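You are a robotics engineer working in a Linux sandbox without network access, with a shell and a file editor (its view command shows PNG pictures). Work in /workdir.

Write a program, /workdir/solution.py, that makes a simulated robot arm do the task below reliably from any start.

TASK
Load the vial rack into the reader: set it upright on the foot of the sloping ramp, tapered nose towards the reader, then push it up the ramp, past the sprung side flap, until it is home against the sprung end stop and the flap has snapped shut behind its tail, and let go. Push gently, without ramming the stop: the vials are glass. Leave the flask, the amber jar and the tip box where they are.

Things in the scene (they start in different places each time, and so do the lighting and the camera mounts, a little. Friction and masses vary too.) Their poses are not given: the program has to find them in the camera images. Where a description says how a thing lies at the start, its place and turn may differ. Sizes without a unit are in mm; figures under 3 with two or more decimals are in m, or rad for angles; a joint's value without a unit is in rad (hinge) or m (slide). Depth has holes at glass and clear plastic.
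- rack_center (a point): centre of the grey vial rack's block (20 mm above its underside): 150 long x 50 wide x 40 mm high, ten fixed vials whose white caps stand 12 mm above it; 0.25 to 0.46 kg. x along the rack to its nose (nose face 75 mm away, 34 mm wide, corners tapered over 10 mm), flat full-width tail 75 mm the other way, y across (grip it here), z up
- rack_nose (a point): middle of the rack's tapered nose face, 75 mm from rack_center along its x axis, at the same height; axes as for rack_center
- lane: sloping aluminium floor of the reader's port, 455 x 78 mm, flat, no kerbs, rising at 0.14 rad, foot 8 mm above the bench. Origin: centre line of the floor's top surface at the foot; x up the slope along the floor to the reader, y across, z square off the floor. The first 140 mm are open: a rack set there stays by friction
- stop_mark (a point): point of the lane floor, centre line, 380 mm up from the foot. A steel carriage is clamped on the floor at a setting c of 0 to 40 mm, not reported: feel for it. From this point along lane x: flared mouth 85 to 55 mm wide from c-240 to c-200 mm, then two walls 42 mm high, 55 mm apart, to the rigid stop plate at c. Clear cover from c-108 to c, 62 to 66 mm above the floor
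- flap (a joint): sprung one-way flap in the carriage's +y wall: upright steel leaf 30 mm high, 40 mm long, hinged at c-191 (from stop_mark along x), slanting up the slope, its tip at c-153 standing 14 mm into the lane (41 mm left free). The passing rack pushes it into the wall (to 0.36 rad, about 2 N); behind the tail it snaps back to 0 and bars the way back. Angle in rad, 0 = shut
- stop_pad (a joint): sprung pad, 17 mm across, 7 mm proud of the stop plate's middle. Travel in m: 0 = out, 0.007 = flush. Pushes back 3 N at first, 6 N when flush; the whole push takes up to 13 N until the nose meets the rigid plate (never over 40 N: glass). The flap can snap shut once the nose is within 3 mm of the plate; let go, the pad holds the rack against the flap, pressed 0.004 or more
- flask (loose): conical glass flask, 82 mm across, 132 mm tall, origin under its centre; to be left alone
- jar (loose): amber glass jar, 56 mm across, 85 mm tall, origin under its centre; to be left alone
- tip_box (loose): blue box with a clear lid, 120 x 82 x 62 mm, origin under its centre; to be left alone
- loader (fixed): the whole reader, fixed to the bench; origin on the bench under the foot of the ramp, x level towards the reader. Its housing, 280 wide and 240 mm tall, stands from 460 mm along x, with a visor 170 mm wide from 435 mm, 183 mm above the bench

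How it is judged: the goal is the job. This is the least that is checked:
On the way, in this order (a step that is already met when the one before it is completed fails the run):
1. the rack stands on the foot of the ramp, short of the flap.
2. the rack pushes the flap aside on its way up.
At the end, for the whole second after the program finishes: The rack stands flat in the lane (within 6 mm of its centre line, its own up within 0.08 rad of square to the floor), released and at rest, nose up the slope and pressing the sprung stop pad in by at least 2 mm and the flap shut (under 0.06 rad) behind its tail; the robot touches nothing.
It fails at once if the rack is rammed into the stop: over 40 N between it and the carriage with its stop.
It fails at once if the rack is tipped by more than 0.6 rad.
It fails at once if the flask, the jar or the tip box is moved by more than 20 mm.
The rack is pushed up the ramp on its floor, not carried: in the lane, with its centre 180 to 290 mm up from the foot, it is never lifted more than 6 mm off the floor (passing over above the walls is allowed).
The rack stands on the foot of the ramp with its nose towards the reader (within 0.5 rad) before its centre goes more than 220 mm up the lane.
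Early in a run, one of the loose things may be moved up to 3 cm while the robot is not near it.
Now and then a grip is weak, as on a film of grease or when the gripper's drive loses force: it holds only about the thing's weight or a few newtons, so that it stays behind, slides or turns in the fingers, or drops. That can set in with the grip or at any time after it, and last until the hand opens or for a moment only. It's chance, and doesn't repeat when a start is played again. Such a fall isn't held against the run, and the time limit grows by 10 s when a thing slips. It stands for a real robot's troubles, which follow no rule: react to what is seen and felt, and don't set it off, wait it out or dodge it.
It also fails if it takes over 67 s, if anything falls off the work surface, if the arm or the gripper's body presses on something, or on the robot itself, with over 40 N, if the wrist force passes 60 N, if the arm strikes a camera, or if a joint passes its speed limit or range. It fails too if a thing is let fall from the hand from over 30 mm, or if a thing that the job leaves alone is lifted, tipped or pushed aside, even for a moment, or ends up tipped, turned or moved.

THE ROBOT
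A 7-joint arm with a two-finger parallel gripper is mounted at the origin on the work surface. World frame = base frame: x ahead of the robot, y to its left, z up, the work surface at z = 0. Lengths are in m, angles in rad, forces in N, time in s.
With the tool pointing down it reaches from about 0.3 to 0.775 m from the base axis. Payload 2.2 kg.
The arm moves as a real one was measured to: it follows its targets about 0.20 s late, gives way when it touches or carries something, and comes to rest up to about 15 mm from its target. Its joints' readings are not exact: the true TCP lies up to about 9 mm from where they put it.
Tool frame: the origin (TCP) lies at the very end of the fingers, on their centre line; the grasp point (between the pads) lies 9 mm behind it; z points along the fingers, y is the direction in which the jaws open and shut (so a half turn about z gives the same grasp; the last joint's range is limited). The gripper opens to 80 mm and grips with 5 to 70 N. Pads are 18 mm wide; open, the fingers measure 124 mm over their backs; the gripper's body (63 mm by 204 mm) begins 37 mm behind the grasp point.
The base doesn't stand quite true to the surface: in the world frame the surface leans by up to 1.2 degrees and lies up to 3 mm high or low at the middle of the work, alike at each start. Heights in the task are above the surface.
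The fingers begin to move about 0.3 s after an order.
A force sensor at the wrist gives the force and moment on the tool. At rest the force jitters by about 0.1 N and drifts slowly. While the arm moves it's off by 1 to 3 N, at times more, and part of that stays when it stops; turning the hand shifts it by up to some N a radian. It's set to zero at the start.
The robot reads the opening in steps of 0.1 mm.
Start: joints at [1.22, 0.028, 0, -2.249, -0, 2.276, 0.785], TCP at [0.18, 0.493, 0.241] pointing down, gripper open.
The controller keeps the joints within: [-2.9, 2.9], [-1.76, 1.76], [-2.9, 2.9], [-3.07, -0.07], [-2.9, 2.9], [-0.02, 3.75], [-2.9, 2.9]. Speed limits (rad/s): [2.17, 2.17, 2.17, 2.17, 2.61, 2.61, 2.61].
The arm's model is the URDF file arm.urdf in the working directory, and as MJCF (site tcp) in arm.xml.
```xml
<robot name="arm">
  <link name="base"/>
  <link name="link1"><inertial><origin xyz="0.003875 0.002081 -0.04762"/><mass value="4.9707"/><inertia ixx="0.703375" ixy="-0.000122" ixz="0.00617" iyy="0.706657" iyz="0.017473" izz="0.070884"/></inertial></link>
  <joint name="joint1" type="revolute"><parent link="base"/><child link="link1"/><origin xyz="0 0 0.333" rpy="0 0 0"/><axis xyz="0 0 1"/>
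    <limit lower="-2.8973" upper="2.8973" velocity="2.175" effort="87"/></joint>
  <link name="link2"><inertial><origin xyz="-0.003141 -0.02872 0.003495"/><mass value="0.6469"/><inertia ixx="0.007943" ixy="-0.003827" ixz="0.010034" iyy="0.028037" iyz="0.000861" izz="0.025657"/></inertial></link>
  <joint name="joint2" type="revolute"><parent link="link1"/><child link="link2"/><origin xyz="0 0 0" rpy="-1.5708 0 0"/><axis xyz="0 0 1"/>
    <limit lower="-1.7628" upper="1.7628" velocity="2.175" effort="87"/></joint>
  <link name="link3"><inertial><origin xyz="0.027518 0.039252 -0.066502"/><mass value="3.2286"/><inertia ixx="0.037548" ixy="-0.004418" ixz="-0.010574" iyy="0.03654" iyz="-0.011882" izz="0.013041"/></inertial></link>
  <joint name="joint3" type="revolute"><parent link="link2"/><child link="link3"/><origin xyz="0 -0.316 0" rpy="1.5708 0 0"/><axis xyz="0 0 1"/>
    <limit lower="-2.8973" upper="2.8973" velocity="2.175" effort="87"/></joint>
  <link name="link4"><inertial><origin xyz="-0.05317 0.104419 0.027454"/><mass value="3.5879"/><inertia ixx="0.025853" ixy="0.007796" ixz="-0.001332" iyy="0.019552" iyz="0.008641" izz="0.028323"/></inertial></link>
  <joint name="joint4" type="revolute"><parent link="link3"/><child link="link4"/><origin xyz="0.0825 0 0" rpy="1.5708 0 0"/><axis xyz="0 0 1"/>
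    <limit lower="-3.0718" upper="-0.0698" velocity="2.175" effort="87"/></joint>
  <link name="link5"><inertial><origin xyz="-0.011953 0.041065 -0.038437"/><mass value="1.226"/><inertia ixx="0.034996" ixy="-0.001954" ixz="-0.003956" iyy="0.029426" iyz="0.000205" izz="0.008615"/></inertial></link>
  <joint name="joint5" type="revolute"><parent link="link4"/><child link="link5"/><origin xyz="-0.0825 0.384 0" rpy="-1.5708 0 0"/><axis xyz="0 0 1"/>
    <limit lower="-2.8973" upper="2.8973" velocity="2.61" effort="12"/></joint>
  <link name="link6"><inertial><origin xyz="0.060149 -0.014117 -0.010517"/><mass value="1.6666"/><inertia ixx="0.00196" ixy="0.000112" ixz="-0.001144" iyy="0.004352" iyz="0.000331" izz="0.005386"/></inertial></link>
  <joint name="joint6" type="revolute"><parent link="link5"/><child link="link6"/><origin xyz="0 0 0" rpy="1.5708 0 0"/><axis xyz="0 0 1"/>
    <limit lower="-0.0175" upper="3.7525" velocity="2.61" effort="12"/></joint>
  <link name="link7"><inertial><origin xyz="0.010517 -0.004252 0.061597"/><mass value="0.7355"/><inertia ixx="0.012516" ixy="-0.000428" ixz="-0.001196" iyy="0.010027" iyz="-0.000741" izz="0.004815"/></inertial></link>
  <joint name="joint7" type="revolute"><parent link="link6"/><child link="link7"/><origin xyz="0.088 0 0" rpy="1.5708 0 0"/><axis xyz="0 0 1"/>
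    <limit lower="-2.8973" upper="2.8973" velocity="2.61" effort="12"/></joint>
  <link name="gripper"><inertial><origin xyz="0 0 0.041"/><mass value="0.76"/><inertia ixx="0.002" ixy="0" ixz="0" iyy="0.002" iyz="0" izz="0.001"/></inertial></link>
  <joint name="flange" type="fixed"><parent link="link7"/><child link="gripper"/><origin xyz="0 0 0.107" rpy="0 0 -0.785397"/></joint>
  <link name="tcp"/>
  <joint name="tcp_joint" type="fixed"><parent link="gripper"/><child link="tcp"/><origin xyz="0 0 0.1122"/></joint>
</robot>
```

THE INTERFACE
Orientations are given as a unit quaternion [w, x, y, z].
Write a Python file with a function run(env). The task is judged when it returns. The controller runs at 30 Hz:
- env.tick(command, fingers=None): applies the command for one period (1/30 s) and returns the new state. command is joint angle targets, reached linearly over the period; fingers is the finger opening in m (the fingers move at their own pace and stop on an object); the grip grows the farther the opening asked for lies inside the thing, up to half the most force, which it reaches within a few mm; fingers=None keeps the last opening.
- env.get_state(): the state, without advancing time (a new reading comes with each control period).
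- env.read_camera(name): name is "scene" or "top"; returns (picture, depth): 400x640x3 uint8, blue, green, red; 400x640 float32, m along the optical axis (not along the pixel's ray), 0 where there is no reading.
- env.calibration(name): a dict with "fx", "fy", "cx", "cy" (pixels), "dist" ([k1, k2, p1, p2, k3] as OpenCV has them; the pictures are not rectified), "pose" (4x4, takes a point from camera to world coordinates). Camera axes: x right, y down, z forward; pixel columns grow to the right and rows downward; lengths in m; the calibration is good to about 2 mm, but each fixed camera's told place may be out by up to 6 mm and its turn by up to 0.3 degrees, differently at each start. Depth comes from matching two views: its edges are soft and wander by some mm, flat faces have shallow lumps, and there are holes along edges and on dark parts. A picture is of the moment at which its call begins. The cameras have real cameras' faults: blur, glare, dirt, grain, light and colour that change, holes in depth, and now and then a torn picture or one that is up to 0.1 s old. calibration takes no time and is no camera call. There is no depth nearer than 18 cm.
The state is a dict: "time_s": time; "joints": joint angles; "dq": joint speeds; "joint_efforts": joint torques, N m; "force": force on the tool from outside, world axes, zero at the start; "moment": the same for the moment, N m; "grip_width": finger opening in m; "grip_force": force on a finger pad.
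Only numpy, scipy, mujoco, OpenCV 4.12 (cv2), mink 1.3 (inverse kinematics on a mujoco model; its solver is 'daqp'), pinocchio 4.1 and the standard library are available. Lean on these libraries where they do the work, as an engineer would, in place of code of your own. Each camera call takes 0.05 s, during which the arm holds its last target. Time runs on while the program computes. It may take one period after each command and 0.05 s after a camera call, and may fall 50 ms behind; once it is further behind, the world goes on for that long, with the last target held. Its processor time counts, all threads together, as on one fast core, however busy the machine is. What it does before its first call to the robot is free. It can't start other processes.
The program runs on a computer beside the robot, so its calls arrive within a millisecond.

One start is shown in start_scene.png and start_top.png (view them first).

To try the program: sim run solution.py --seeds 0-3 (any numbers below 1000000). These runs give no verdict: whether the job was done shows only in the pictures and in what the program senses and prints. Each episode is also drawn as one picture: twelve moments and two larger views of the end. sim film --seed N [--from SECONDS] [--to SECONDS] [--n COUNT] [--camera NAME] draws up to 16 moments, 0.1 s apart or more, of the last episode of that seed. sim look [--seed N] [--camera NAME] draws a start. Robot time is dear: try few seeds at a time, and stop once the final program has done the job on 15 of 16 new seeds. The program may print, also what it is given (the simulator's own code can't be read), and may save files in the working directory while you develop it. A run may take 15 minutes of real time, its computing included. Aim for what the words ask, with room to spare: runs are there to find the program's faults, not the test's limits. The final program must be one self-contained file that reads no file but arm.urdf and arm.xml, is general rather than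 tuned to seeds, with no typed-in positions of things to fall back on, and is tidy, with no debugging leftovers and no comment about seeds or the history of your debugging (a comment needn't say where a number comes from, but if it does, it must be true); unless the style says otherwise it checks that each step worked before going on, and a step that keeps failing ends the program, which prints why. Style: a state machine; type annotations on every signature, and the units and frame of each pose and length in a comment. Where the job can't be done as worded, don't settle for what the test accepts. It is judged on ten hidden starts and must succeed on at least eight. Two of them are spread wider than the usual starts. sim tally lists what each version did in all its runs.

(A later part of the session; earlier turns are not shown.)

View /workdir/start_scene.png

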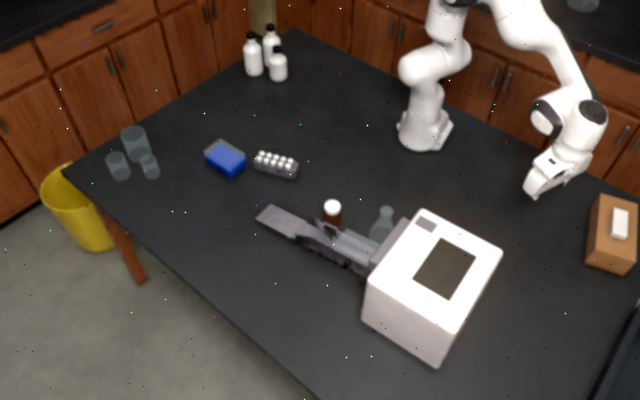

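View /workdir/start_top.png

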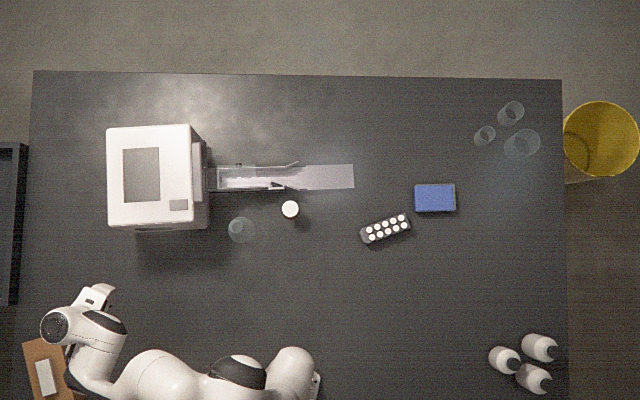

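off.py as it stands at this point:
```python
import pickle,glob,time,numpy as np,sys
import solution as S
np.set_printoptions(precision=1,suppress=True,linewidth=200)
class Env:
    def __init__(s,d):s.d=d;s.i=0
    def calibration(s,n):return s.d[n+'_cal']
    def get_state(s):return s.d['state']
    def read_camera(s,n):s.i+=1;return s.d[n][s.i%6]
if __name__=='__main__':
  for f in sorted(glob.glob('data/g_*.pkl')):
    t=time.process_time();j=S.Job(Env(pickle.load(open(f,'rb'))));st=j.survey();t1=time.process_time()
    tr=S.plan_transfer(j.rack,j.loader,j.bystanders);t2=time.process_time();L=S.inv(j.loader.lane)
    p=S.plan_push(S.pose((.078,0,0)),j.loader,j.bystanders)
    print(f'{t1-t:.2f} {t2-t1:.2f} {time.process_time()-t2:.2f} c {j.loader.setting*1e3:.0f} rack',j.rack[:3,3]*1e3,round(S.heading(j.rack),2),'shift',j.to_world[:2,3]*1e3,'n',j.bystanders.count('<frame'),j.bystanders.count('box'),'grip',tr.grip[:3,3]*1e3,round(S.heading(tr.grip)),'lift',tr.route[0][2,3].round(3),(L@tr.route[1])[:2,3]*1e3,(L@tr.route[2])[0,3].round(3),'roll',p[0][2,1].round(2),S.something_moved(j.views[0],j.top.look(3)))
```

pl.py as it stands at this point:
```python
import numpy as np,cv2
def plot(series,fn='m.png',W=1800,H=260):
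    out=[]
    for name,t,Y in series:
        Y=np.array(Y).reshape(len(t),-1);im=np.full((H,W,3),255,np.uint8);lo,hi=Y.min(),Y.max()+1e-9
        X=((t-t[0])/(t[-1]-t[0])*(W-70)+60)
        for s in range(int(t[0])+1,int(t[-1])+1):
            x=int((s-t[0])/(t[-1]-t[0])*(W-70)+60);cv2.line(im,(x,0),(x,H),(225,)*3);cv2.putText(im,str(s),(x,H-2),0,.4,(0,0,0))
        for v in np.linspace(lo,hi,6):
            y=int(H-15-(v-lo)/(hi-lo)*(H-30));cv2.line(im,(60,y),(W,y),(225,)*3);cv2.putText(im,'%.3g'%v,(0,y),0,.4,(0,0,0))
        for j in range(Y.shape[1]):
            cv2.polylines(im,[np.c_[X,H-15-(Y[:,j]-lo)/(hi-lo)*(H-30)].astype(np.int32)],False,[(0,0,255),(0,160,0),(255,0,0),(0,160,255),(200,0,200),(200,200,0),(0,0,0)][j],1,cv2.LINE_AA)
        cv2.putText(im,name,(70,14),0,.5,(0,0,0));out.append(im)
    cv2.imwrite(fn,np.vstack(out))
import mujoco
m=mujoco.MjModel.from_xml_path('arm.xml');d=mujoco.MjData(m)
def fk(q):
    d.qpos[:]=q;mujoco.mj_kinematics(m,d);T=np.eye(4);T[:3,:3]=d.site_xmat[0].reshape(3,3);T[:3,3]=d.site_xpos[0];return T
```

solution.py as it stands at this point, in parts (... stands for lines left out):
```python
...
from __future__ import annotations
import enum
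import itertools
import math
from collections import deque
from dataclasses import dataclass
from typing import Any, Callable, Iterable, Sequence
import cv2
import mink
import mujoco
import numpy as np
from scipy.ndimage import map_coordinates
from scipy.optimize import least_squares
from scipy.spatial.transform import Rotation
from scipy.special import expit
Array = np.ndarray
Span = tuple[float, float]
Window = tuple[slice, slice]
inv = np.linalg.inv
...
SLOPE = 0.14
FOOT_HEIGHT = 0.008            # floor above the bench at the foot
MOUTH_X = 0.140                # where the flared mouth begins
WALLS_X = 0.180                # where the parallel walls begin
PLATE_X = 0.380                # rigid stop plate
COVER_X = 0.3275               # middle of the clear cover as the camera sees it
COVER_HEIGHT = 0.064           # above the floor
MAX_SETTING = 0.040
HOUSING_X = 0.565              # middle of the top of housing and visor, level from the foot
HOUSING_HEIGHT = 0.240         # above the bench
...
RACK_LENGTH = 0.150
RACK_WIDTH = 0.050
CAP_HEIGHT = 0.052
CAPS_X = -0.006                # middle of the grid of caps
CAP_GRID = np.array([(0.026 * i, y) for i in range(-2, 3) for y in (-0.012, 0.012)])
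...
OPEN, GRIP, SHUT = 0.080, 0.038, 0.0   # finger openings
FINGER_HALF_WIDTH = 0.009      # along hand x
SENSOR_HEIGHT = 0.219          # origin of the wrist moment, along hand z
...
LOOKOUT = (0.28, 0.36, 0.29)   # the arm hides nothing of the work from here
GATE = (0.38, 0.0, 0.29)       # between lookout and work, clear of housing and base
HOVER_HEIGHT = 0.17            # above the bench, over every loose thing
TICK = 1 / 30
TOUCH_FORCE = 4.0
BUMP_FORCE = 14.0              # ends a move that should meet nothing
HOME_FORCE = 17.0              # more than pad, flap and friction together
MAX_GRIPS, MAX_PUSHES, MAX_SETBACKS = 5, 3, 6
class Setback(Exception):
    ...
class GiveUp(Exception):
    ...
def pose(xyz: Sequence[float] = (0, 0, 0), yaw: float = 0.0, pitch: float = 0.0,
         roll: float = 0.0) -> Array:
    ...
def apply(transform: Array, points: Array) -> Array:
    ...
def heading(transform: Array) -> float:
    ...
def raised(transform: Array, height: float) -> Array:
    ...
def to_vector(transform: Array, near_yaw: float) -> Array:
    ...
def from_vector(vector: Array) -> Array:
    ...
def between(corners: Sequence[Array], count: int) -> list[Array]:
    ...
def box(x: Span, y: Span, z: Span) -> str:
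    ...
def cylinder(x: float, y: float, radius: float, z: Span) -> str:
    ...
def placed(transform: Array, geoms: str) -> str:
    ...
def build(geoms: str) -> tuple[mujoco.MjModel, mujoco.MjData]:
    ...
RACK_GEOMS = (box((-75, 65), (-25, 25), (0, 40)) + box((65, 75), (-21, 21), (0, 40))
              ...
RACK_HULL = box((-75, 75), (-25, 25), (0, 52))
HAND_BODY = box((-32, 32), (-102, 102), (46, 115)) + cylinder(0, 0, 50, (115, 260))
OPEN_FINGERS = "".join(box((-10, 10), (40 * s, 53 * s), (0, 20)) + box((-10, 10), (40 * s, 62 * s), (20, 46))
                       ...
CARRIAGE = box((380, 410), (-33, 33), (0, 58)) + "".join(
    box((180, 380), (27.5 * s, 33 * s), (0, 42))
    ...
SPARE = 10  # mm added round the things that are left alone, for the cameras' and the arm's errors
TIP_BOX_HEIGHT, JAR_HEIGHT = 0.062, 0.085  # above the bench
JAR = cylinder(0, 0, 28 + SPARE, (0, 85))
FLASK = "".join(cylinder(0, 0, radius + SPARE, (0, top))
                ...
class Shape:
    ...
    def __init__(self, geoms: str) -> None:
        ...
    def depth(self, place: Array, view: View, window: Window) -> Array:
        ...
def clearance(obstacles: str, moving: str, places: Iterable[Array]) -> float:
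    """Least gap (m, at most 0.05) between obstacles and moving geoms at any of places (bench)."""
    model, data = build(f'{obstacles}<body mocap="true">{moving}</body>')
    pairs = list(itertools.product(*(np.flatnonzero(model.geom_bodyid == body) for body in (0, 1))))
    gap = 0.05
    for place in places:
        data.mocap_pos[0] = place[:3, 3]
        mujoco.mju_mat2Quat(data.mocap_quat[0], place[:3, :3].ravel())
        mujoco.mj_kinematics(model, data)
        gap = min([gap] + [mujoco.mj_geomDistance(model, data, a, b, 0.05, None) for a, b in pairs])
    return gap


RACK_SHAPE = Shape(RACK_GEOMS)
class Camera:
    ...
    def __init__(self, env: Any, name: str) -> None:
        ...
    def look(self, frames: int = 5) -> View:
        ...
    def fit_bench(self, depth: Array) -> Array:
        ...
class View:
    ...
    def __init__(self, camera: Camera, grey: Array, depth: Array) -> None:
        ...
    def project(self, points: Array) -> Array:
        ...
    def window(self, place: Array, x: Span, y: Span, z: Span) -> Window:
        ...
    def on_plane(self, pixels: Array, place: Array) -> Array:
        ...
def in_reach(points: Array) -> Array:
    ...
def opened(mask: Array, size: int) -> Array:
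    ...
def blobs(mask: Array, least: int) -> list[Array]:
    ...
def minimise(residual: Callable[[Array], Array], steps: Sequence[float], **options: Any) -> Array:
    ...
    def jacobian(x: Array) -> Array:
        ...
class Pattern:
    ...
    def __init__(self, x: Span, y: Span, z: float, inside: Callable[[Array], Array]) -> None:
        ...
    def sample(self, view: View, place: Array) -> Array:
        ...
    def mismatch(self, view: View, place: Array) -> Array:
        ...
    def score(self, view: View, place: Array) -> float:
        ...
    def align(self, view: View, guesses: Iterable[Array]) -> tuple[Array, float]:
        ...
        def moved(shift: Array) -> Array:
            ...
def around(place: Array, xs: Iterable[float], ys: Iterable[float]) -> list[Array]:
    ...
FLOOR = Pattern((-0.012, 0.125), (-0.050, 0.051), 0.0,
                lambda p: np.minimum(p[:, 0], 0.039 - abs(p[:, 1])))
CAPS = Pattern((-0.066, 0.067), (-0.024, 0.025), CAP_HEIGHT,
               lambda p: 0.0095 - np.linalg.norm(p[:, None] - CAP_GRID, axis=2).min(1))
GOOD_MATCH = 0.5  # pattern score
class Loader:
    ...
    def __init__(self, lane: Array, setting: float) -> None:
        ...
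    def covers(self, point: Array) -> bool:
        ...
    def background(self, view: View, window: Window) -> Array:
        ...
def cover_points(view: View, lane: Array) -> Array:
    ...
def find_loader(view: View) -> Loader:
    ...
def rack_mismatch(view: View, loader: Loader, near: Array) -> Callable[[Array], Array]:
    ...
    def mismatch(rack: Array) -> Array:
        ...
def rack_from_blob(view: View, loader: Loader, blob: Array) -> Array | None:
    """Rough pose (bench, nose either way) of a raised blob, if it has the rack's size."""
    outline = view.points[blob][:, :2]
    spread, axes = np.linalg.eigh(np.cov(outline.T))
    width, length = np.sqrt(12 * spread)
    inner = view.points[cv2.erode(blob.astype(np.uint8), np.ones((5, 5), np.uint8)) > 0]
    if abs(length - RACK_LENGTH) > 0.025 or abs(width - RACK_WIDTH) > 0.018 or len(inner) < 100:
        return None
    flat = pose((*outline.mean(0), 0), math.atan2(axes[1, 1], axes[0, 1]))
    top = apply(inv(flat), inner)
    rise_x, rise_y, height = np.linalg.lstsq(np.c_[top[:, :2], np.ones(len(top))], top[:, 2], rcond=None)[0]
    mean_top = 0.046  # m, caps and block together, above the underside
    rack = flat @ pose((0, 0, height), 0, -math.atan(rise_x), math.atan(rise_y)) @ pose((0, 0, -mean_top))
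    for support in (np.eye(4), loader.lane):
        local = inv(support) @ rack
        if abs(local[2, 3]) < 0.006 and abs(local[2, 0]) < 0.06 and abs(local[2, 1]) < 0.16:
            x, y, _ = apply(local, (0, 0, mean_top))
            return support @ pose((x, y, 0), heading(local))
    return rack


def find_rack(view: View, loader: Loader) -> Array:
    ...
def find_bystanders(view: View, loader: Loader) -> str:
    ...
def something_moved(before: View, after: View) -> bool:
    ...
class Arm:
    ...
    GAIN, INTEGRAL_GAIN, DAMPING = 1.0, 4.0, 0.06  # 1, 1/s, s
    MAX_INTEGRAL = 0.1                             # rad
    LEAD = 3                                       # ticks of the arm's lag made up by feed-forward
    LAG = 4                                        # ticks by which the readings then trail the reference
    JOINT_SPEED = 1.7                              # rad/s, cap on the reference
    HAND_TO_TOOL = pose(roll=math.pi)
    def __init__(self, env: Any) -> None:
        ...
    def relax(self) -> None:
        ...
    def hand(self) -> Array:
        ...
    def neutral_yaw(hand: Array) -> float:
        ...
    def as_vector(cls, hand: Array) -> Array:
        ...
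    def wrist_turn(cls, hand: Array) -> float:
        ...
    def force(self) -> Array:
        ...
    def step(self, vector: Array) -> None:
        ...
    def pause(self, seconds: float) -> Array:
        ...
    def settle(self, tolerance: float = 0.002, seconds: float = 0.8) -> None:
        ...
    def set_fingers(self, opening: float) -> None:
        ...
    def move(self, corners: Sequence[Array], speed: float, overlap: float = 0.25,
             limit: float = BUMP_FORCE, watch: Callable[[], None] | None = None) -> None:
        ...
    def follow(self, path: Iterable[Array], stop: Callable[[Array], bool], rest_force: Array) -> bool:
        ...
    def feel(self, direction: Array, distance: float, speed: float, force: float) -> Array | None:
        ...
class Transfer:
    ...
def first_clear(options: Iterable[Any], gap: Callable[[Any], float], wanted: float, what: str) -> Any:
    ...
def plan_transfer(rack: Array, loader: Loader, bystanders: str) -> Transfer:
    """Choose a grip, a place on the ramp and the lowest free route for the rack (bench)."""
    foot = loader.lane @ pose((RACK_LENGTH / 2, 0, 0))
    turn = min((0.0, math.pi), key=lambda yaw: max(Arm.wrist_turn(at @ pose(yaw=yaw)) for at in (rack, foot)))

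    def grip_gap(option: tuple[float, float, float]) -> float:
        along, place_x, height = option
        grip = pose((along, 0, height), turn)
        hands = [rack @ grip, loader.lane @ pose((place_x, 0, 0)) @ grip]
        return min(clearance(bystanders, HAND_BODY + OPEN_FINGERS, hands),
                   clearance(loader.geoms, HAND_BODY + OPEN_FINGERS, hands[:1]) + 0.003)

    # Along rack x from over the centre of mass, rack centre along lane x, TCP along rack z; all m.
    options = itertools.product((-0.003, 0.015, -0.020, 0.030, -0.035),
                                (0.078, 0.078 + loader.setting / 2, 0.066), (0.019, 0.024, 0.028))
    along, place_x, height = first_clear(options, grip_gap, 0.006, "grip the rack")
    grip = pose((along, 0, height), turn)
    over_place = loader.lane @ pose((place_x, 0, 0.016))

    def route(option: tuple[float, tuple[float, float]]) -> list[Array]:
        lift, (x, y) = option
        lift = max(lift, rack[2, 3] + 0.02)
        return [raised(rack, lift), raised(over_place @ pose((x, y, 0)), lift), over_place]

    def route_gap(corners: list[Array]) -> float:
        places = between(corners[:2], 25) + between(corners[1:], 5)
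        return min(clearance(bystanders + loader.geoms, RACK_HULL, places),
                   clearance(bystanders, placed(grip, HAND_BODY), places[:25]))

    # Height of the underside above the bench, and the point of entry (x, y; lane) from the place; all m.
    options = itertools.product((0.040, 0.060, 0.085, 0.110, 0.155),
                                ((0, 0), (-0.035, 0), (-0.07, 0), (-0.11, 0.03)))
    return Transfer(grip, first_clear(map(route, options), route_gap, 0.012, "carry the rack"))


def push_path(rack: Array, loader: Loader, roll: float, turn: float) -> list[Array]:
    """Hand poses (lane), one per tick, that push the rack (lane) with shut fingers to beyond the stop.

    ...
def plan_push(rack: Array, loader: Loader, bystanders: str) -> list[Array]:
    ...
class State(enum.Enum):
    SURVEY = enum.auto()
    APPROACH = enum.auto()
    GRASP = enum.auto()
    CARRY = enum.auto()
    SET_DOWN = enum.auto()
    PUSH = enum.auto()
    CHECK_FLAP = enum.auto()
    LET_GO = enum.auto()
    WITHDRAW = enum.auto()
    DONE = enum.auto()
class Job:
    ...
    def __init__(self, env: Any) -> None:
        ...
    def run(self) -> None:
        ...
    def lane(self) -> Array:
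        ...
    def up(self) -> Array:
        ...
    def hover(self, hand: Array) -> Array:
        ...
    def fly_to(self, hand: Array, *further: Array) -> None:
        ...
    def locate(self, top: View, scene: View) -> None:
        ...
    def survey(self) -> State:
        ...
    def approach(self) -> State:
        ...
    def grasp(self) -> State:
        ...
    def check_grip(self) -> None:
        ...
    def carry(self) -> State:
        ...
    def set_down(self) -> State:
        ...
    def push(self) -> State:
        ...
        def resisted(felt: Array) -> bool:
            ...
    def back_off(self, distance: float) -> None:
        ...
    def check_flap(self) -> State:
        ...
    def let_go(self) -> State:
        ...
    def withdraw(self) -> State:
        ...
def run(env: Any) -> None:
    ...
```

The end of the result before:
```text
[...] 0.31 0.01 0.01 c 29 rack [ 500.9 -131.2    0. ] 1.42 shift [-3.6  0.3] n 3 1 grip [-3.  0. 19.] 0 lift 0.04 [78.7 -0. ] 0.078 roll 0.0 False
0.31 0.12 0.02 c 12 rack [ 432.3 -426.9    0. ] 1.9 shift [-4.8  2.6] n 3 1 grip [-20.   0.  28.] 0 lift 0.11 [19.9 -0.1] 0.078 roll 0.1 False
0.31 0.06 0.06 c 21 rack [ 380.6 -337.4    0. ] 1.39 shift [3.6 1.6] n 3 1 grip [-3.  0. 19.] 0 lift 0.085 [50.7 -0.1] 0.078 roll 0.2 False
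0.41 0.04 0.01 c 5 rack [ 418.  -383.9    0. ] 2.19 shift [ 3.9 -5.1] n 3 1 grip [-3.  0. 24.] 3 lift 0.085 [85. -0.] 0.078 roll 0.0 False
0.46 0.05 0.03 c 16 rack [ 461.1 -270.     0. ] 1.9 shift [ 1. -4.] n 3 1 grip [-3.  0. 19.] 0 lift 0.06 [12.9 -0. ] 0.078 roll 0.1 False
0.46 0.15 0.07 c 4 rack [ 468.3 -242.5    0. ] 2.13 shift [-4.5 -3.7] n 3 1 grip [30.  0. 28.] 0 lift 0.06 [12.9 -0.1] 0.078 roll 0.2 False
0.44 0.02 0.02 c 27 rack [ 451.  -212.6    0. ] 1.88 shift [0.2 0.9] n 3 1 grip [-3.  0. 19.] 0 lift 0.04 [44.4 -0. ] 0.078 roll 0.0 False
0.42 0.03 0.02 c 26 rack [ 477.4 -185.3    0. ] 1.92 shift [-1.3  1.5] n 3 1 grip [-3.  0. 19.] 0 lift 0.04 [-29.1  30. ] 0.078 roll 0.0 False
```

```bash
cd /workdir; cat > dbg.py <<'E'
from off import *
fs=sorted(glob.glob('data/g_*.pkl'))
for i in (0,1,10,12):
    j=S.Job(Env(pickle.load(open(fs[i],'rb'))));j.survey();print(j.rack[2,:3]*1e3)
    p=S.push_path(S.pose((.078,0,0)),j.loader,0,0)
    print(np.array([S.clearance(j.bystanders,S.HAND_BODY,[j.loader.lane@q]) for q in p[::4]])*1e3)
E
python dbg.py
```

```text
[-69.2   0.2 997.6]
[50.  50.  50.  50.  49.  45.5 42.3 39.5 37.  34.9 33.2 32.  31.4 31.5 31.9 32.3 32.6 33.  33.3 33.7 34.  34.3 34.6 35.  35.1 35.1 35.2 35.8 37.  38.6 40.6 43.  45.8 48.9 50.  50.  50.  50.  50.
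 50.  50.  50.  50.  50.  50.  50.  50.  50.  50.  50.  50.  50.  50.  50.  50.  50.  50.  50.  50.  50.  50.  50.  50.  50.  50.  50. ]
[-60.6 -46.8 997.1]
[40.6 41.9 45.3 50.  50.  50.  50.  50.  50.  50.  50.  50.  50.  49.7 45.3 41.  37.8 34.9 32.4 30.2 28.3 26.9 25.9 25.3 25.1 25.3 25.5 25.6 25.4 25.2 25.  24.8 24.6 24.4 24.3 24.1 24.  24.2 25.1
 26.4 28.3 30.6 33.4 36.4 39.3 41.6 43.6 45.2 46.5 47.9 49.2 50.  50.  50.  50.  50.  50.  50.  50.  50.  50.  50.  50.  50.  50.  50.  50.  50.  50. ]
[   0.    0. 1000.]
[13.4 13.6  0.  14.9 15.7 17.6 21.1 25.5 30.5 35.8 41.3 46.9 50.  50.  50.  50.  50.  50.  50.  50.  50.  50.  50.  50.  50.  50.  50.  50.  50.  50.  50.  50.  50.  50.  50.  50.  50.  50.  50.
 50.  50.  50.  50.  50.  50.  50.  50.  50.  50.  50.  50.  50.  50.  50.  50.  50.  50.  50.  50.  50.  50.  50.  50.  50.  50.  50.  50. ]
[   0.    0. 1000.]
[50.  50.  50.  50.  50.  50.  50.  50.  50.  50.  50.  50.  50.  50.  50.  47.2 42.6 38.1 33.8 29.6 25.7 22.  18.8 16.2 14.2 12.9 12.4 12.  11.5 11.  10.6 10.1  9.6  9.2  8.7  8.2  7.8  8.3  9.1
  9.9 10.8 11.5 12.  12.4 12.8 13.1 13.3 13.6 13.9 14.2 14.5 14.9 15.4 16.1 16.8 17.7 18.6 19.6 20.7 21.9 23.2 24.5 25.9 27.3 28.8 30.3]
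```

```bash
cd /workdir; python - <<'E'
s=open('solution.py').read()
def rep(a,b):
    global s
    assert s.count(a)==1,a
    s=s.replace(a,b)
rep("""        gap = min([gap] + [mujoco.mj_geomDistance(model, data, a, b, 0.05, None) for a, b in pairs])
""","""        gaps = (mujoco.mj_geomDistance(model, data, a, b, 0.05, None) for a, b in pairs)
        gap = min([gap, *filter(None, gaps)])  # an exact 0 means that the solver found no answer
""")
rep("abs(local[2, 0]) < 0.06 and","abs(local[2, 0]) < 0.11 and")
rep("""        lift, (x, y) = option
        lift = max(lift, rack[2, 3] + 0.02)
        return [raised(rack, lift), raised(over_place @ pose((x, y, 0)), lift), over_place]
""","""        lift, (y, x) = option
        entry = [over_place @ pose((x, side, 0)) for side in ((y, 0) if y else (0,))]
        return [raised(at, max(lift, rack[2, 3] + 0.02)) for at in (rack, *entry)] + [over_place]
""")
rep("""between(corners[:2], 25) + between(corners[1:], 5)""","between(corners[:2], 20) + between(corners[1:], 6)")
rep("places[:25]))","places[:-6]))")
rep("""    # Height of the underside above the bench, and the point of entry (x, y; lane) from the place; all m.
    options = itertools.product((0.040, 0.060, 0.085, 0.110, 0.155),
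                                ((0, 0), (-0.035, 0), (-0.07, 0), (-0.11, 0.03)))
""","""    # Height of the underside above the bench, and a corner (lane y, x) counted from the place; all m.
    side = math.copysign(1, (inv(loader.lane) @ rack)[1, 3])
    corners = list(itertools.product((0, 0.07 * side, 0.14 * side), (0, -0.035, -0.07, -0.11)))
    options = itertools.product((0.040, 0.060, 0.085, 0.110, 0.155), corners)
""")
open('solution.py','w').write(s)
E
OMP_NUM_THREADS=1 python off.py
cat > tail.py <<'E'


# ---- dev harness
import pickle, time as _t
_run = run
class _Env:
    def __init__(s, e): s.e=e; s.log=[]; s.pics=[]; s.ev=[]
    def tick(s, c, f=None):
        st=s.e.tick(c,f); s.log.append((np.array(c),f,st,s.job.arm.vector.copy())); return st
    def get_state(s): return s.e.get_state()
    def calibration(s,n): return s.e.calibration(n)
    def read_camera(s,n): return s.e.read_camera(n)
def _wrap(name):
    f=getattr(Job,name)
    def g(j):
        E=j.arm.env; E.job=j; t0=E.get_state()['time_s']; w0=getattr(j,'to_world',np.eye(4)).copy(); info=''
        try: return f(j)
        finally:
            E.ev.append((name,t0))
            if hasattr(j,'rack'):
                Li=inv(j.loader.lane)
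                if name=='survey':
                    r=Li@j.rack; info=f'rack {(r[:3,3]*1e3).round(1)} yaw {heading(r):.3f} up {r[2,2]:.3f} c {j.loader.setting*1e3:.1f} nose-plate {(r[0,3]+.075-.38-j.loader.setting)*1e3:.1f} foot {j.loader.lane[:2,3].round(3)}'
                    E.pics.append([(v.grey.astype(np.uint8),v.depth) for v in j.views])
                if name=='approach' and hasattr(j,'transfer'): info=f'grip {(j.transfer.grip[:3,3]*1e3).round()} lift {j.transfer.route[0][2,3]:.3f} legs {len(j.transfer.route)}'
                if name=='push' and hasattr(j,'at_stop'):
                    h=inv(j.lane())@j.at_stop; info=f'tcp {((h[:3,3]-[.221+j.loader.setting,0,0])*1e3).round(1)} roll {h[2,1]:.2f}'
                dw=j.loader.lane[:3,:3].T@(j.to_world-w0)[:3,3]*1e3
                if abs(dw).max()>.05: info+=f' corr {dw.round(1)}'
            if info: print(f'{t0:.1f} {name} {info}')
    setattr(Job,name,g)
for _n in 'survey approach grasp carry set_down push check_flap let_go withdraw'.split(): _wrap(_n)
_feel=Arm.feel
def _f(a,d,*k):
    r=_feel(a,d,*k); j=a.env.job
    if abs(d[2])<.5 and r is not None: print(f'   recoil {(j.at_stop-r)[:3,3]@d*1e3:.1f}')
    return r
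Arm.feel=_f
def run(env):
    E=_Env(env)
    try: _run(E)
    finally:
        j=E.job; fn='/workdir/data/r_%d_%d.pkl'%tuple(abs(j.top.pose[:2,3])*1e4); print(fn)
        pickle.dump(dict(log=E.log,ev=E.ev,pics=E.pics,lane=j.lane(),cal={n:env.calibration(n) for n in('top','scene')}),open(fn,'wb'))
E
cat > ar.py <<'E'
from pl import *
import pickle,sys
D=pickle.load(open(sys.argv[1],'rb'));log=D['log'];t=np.array([l[2]['time_s'] for l in log]);k=(t>float(sys.argv[2]))&(t<float(sys.argv[3])) if len(sys.argv)>2 else t>0
L=np.linalg.inv(D['lane']);p=np.array([fk(l[2]['joints'])[:3,3] for l in log]);ref=np.array([l[3][:3] for l in log]);R=L[:3,:3]
dl=lambda a,k:np.r_[np.repeat(a[:1],k,0),a[:-k]]
print([(n,round(x,1)) for n,x in D['ev']])
g=lambda n:np.array([l[2][n] for l in log])
plot([(n,t[k],y[k]) for n,y in[('p lane',(p@R.T+L[:3,3])*1e3),('err',np.clip((p-dl(ref,3))@R.T*1e3,-10,10)),('F lane',g('force')@R.T),('M',g('moment')@R.T),('width,gripF',np.c_[g('grip_width')*1e3,g('grip_force')]),('dq',g('dq'))]])
E
cat solution.py tail.py > dev.py; sim run dev.py --seeds 0
```

```text
0.39 0.02 0.01 c 13 rack [ 388.4 -281.8    0. ] 1.34 shift [ 6.2 -3. ] n 3 1 grip [-3.  0. 19.] 0 lift 0.04 [44.4 -0. ] 0.078 roll 0.0 False
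0.29 0.05 0.01 c 34 rack [ 385.7 -286.6    0. ] 1.37 shift [0.9 0.1] n 3 1 grip [-3.  0. 24.] 0 lift 0.04 [ 10.1 140. ] 0.01 roll 0.0 False
0.30 0.01 0.01 c 3 rack [ 429.7 -312.3    0. ] 1.59 shift [2.7 1.7] n 3 1 grip [-3.  0. 19.] 0 lift 0.04 [44.4 -0. ] 0.078 roll 0.0 False
0.32 0.01 0.01 c 2 rack [ 421.6 -194.8    0. ] 1.12 shift [ 2.  -2.4] n 3 1 grip [-3.  0. 19.] 0 lift 0.04 [44.4  0. ] 0.078 roll 0.0 False
0.30 0.03 0.01 c 24 rack [ 464.4 -349.     0. ] 1.58 shift [-4.1 -0.9] n 3 1 grip [-3.  0. 24.] 0 lift 0.04 [44.4 70. ] 0.044 roll 0.0 False
0.29 0.01 0.01 c 26 rack [ 479.5 -219.1    0. ] 1.97 shift [-1.  -2.3] n 3 1 grip [-3.  0. 19.] 0 lift 0.04 [78.8  0. ] 0.078 roll 0.0 False
0.39 0.01 0.02 c 39 rack [ 454.2 -247.4    0. ] 1.61 shift [ 3.  -0.3] n 3 1 grip [-3.  0. 19.] 0 lift 0.04 [78.7  0. ] 0.078 roll 0.0 False
0.43 0.01 0.02 c 36 rack [ 326.5 -402.5    0. ] 0.7 shift [ 5.2 -0.3] n 3 1 grip [-3.  0. 19.] 0 lift 0.04 [78.7  0. ] 0.078 roll 0.0 False
0.45 0.01 0.02 c 29 rack [ 500.9 -131.2    0. ] 1.42 shift [-3.6  0.3] n 3 1 grip [-3.  0. 19.] 0 lift 0.04 [78.7 -0. ] 0.078 roll 0.0 False
0.45 0.24 0.03 c 12 rack [ 432.3 -426.9    0. ] 1.9 shift [-4.8  2.6] n 3 1 grip [-20.   0.  28.] 0 lift 0.085 [85.  -0.1] 0.078 roll 0.1 False
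0.43 0.17 0.02 c 21 rack [ 380.6 -337.4    0. ] 1.39 shift [3.6 1.6] n 3 1 grip [-3.  0. 19.] 0 lift 0.085 [85.1 -0.1] 0.078 roll 0.0 False
0.45 0.04 0.02 c 5 rack [ 418.  -383.9    0. ] 2.19 shift [ 3.9 -5.1] n 3 1 grip [-3.  0. 24.] 3 lift 0.04 [44.4 70. ] 0.044 roll 0.0 False
0.45 0.01 0.03 c 16 rack [ 461.1 -270.     0. ] 1.9 shift [ 1. -4.] n 3 1 grip [-3.  0. 19.] 0 lift 0.04 [78.8 -0. ] 0.078 roll 0.1 False
0.47 0.12 0.07 c 4 rack [ 468.3 -242.5    0. ] 2.13 shift [-4.5 -3.7] n 3 1 grip [30.  0. 28.] 0 lift 0.04 [44.5 -0. ] 0.078 roll 0.2 False
0.32 0.01 0.01 c 27 rack [ 451.  -212.6    0. ] 1.88 shift [0.2 0.9] n 3 1 grip [-3.  0. 19.] 0 lift 0.04 [78.8 -0. ] 0.078 roll 0.0 False
0.32 0.01 0.01 c 26 rack [ 477.4 -185.3    0. ] 1.92 shift [-1.3  1.5] n 3 1 grip [-3.  0. 19.] 0 lift 0.04 [78.8 -0. ] 0.078 roll 0.0 False
seed 0: ran (35.93 s, 0.47 s of it while the program computed)
  peaks (forces smoothed over 0.04 s; joint_speed as a share of its limit): {'wrist_N': 9.85, 'joint_speed': 0.72}
  printed:
    0.0 survey rack [-121.2  190.2    9.1] yaw -0.048 up 0.990 c 34.0 nose-plate -460.1 foot [ 0.592 -0.195] corr [ 0.5 -1.4 -0.7]
    0.5 approach grip [-3.  0. 24.] lift 0.040 legs 4 corr [-0.4 -0.  -2.8]
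    12.9 set_down  corr [0.2 0.  1.3]
    17.7 survey rack [62.9  2.2  0. ] yaw 0.017 up 1.000 c 34.0 nose-plate -276.0 foot [ 0.592 -0.195] corr [ 0.  -1.4  0. ]
    20.5 s, PUSH: the hand met something on its way
    23.2 survey rack [63.   2.2 -0. ] yaw 0.017 up 1.000 c 34.0 nose-plate -276.0 foot [ 0.592 -0.195]
    25.9 s, PUSH: the hand met something on its way
    28.7 survey rack [63.   2.2  0. ] yaw 0.017 up 1.000 c 34.0 nose-plate -276.0 foot [ 0.592 -0.195]
    31.4 s, PUSH: the hand met something on its way
    34.2 survey rack [63.   2.2  0. ] yaw 0.017 up 1.000 c 34.0 nose-plate -276.0 foot [ 0.592 -0.195]
    Stopped: the rack does not stay home behind the flap
    /workdir/data/r_2754_969.pkl
seed 0 drawn, picture: /workdir/pics/film_24_0.png
1 run
```

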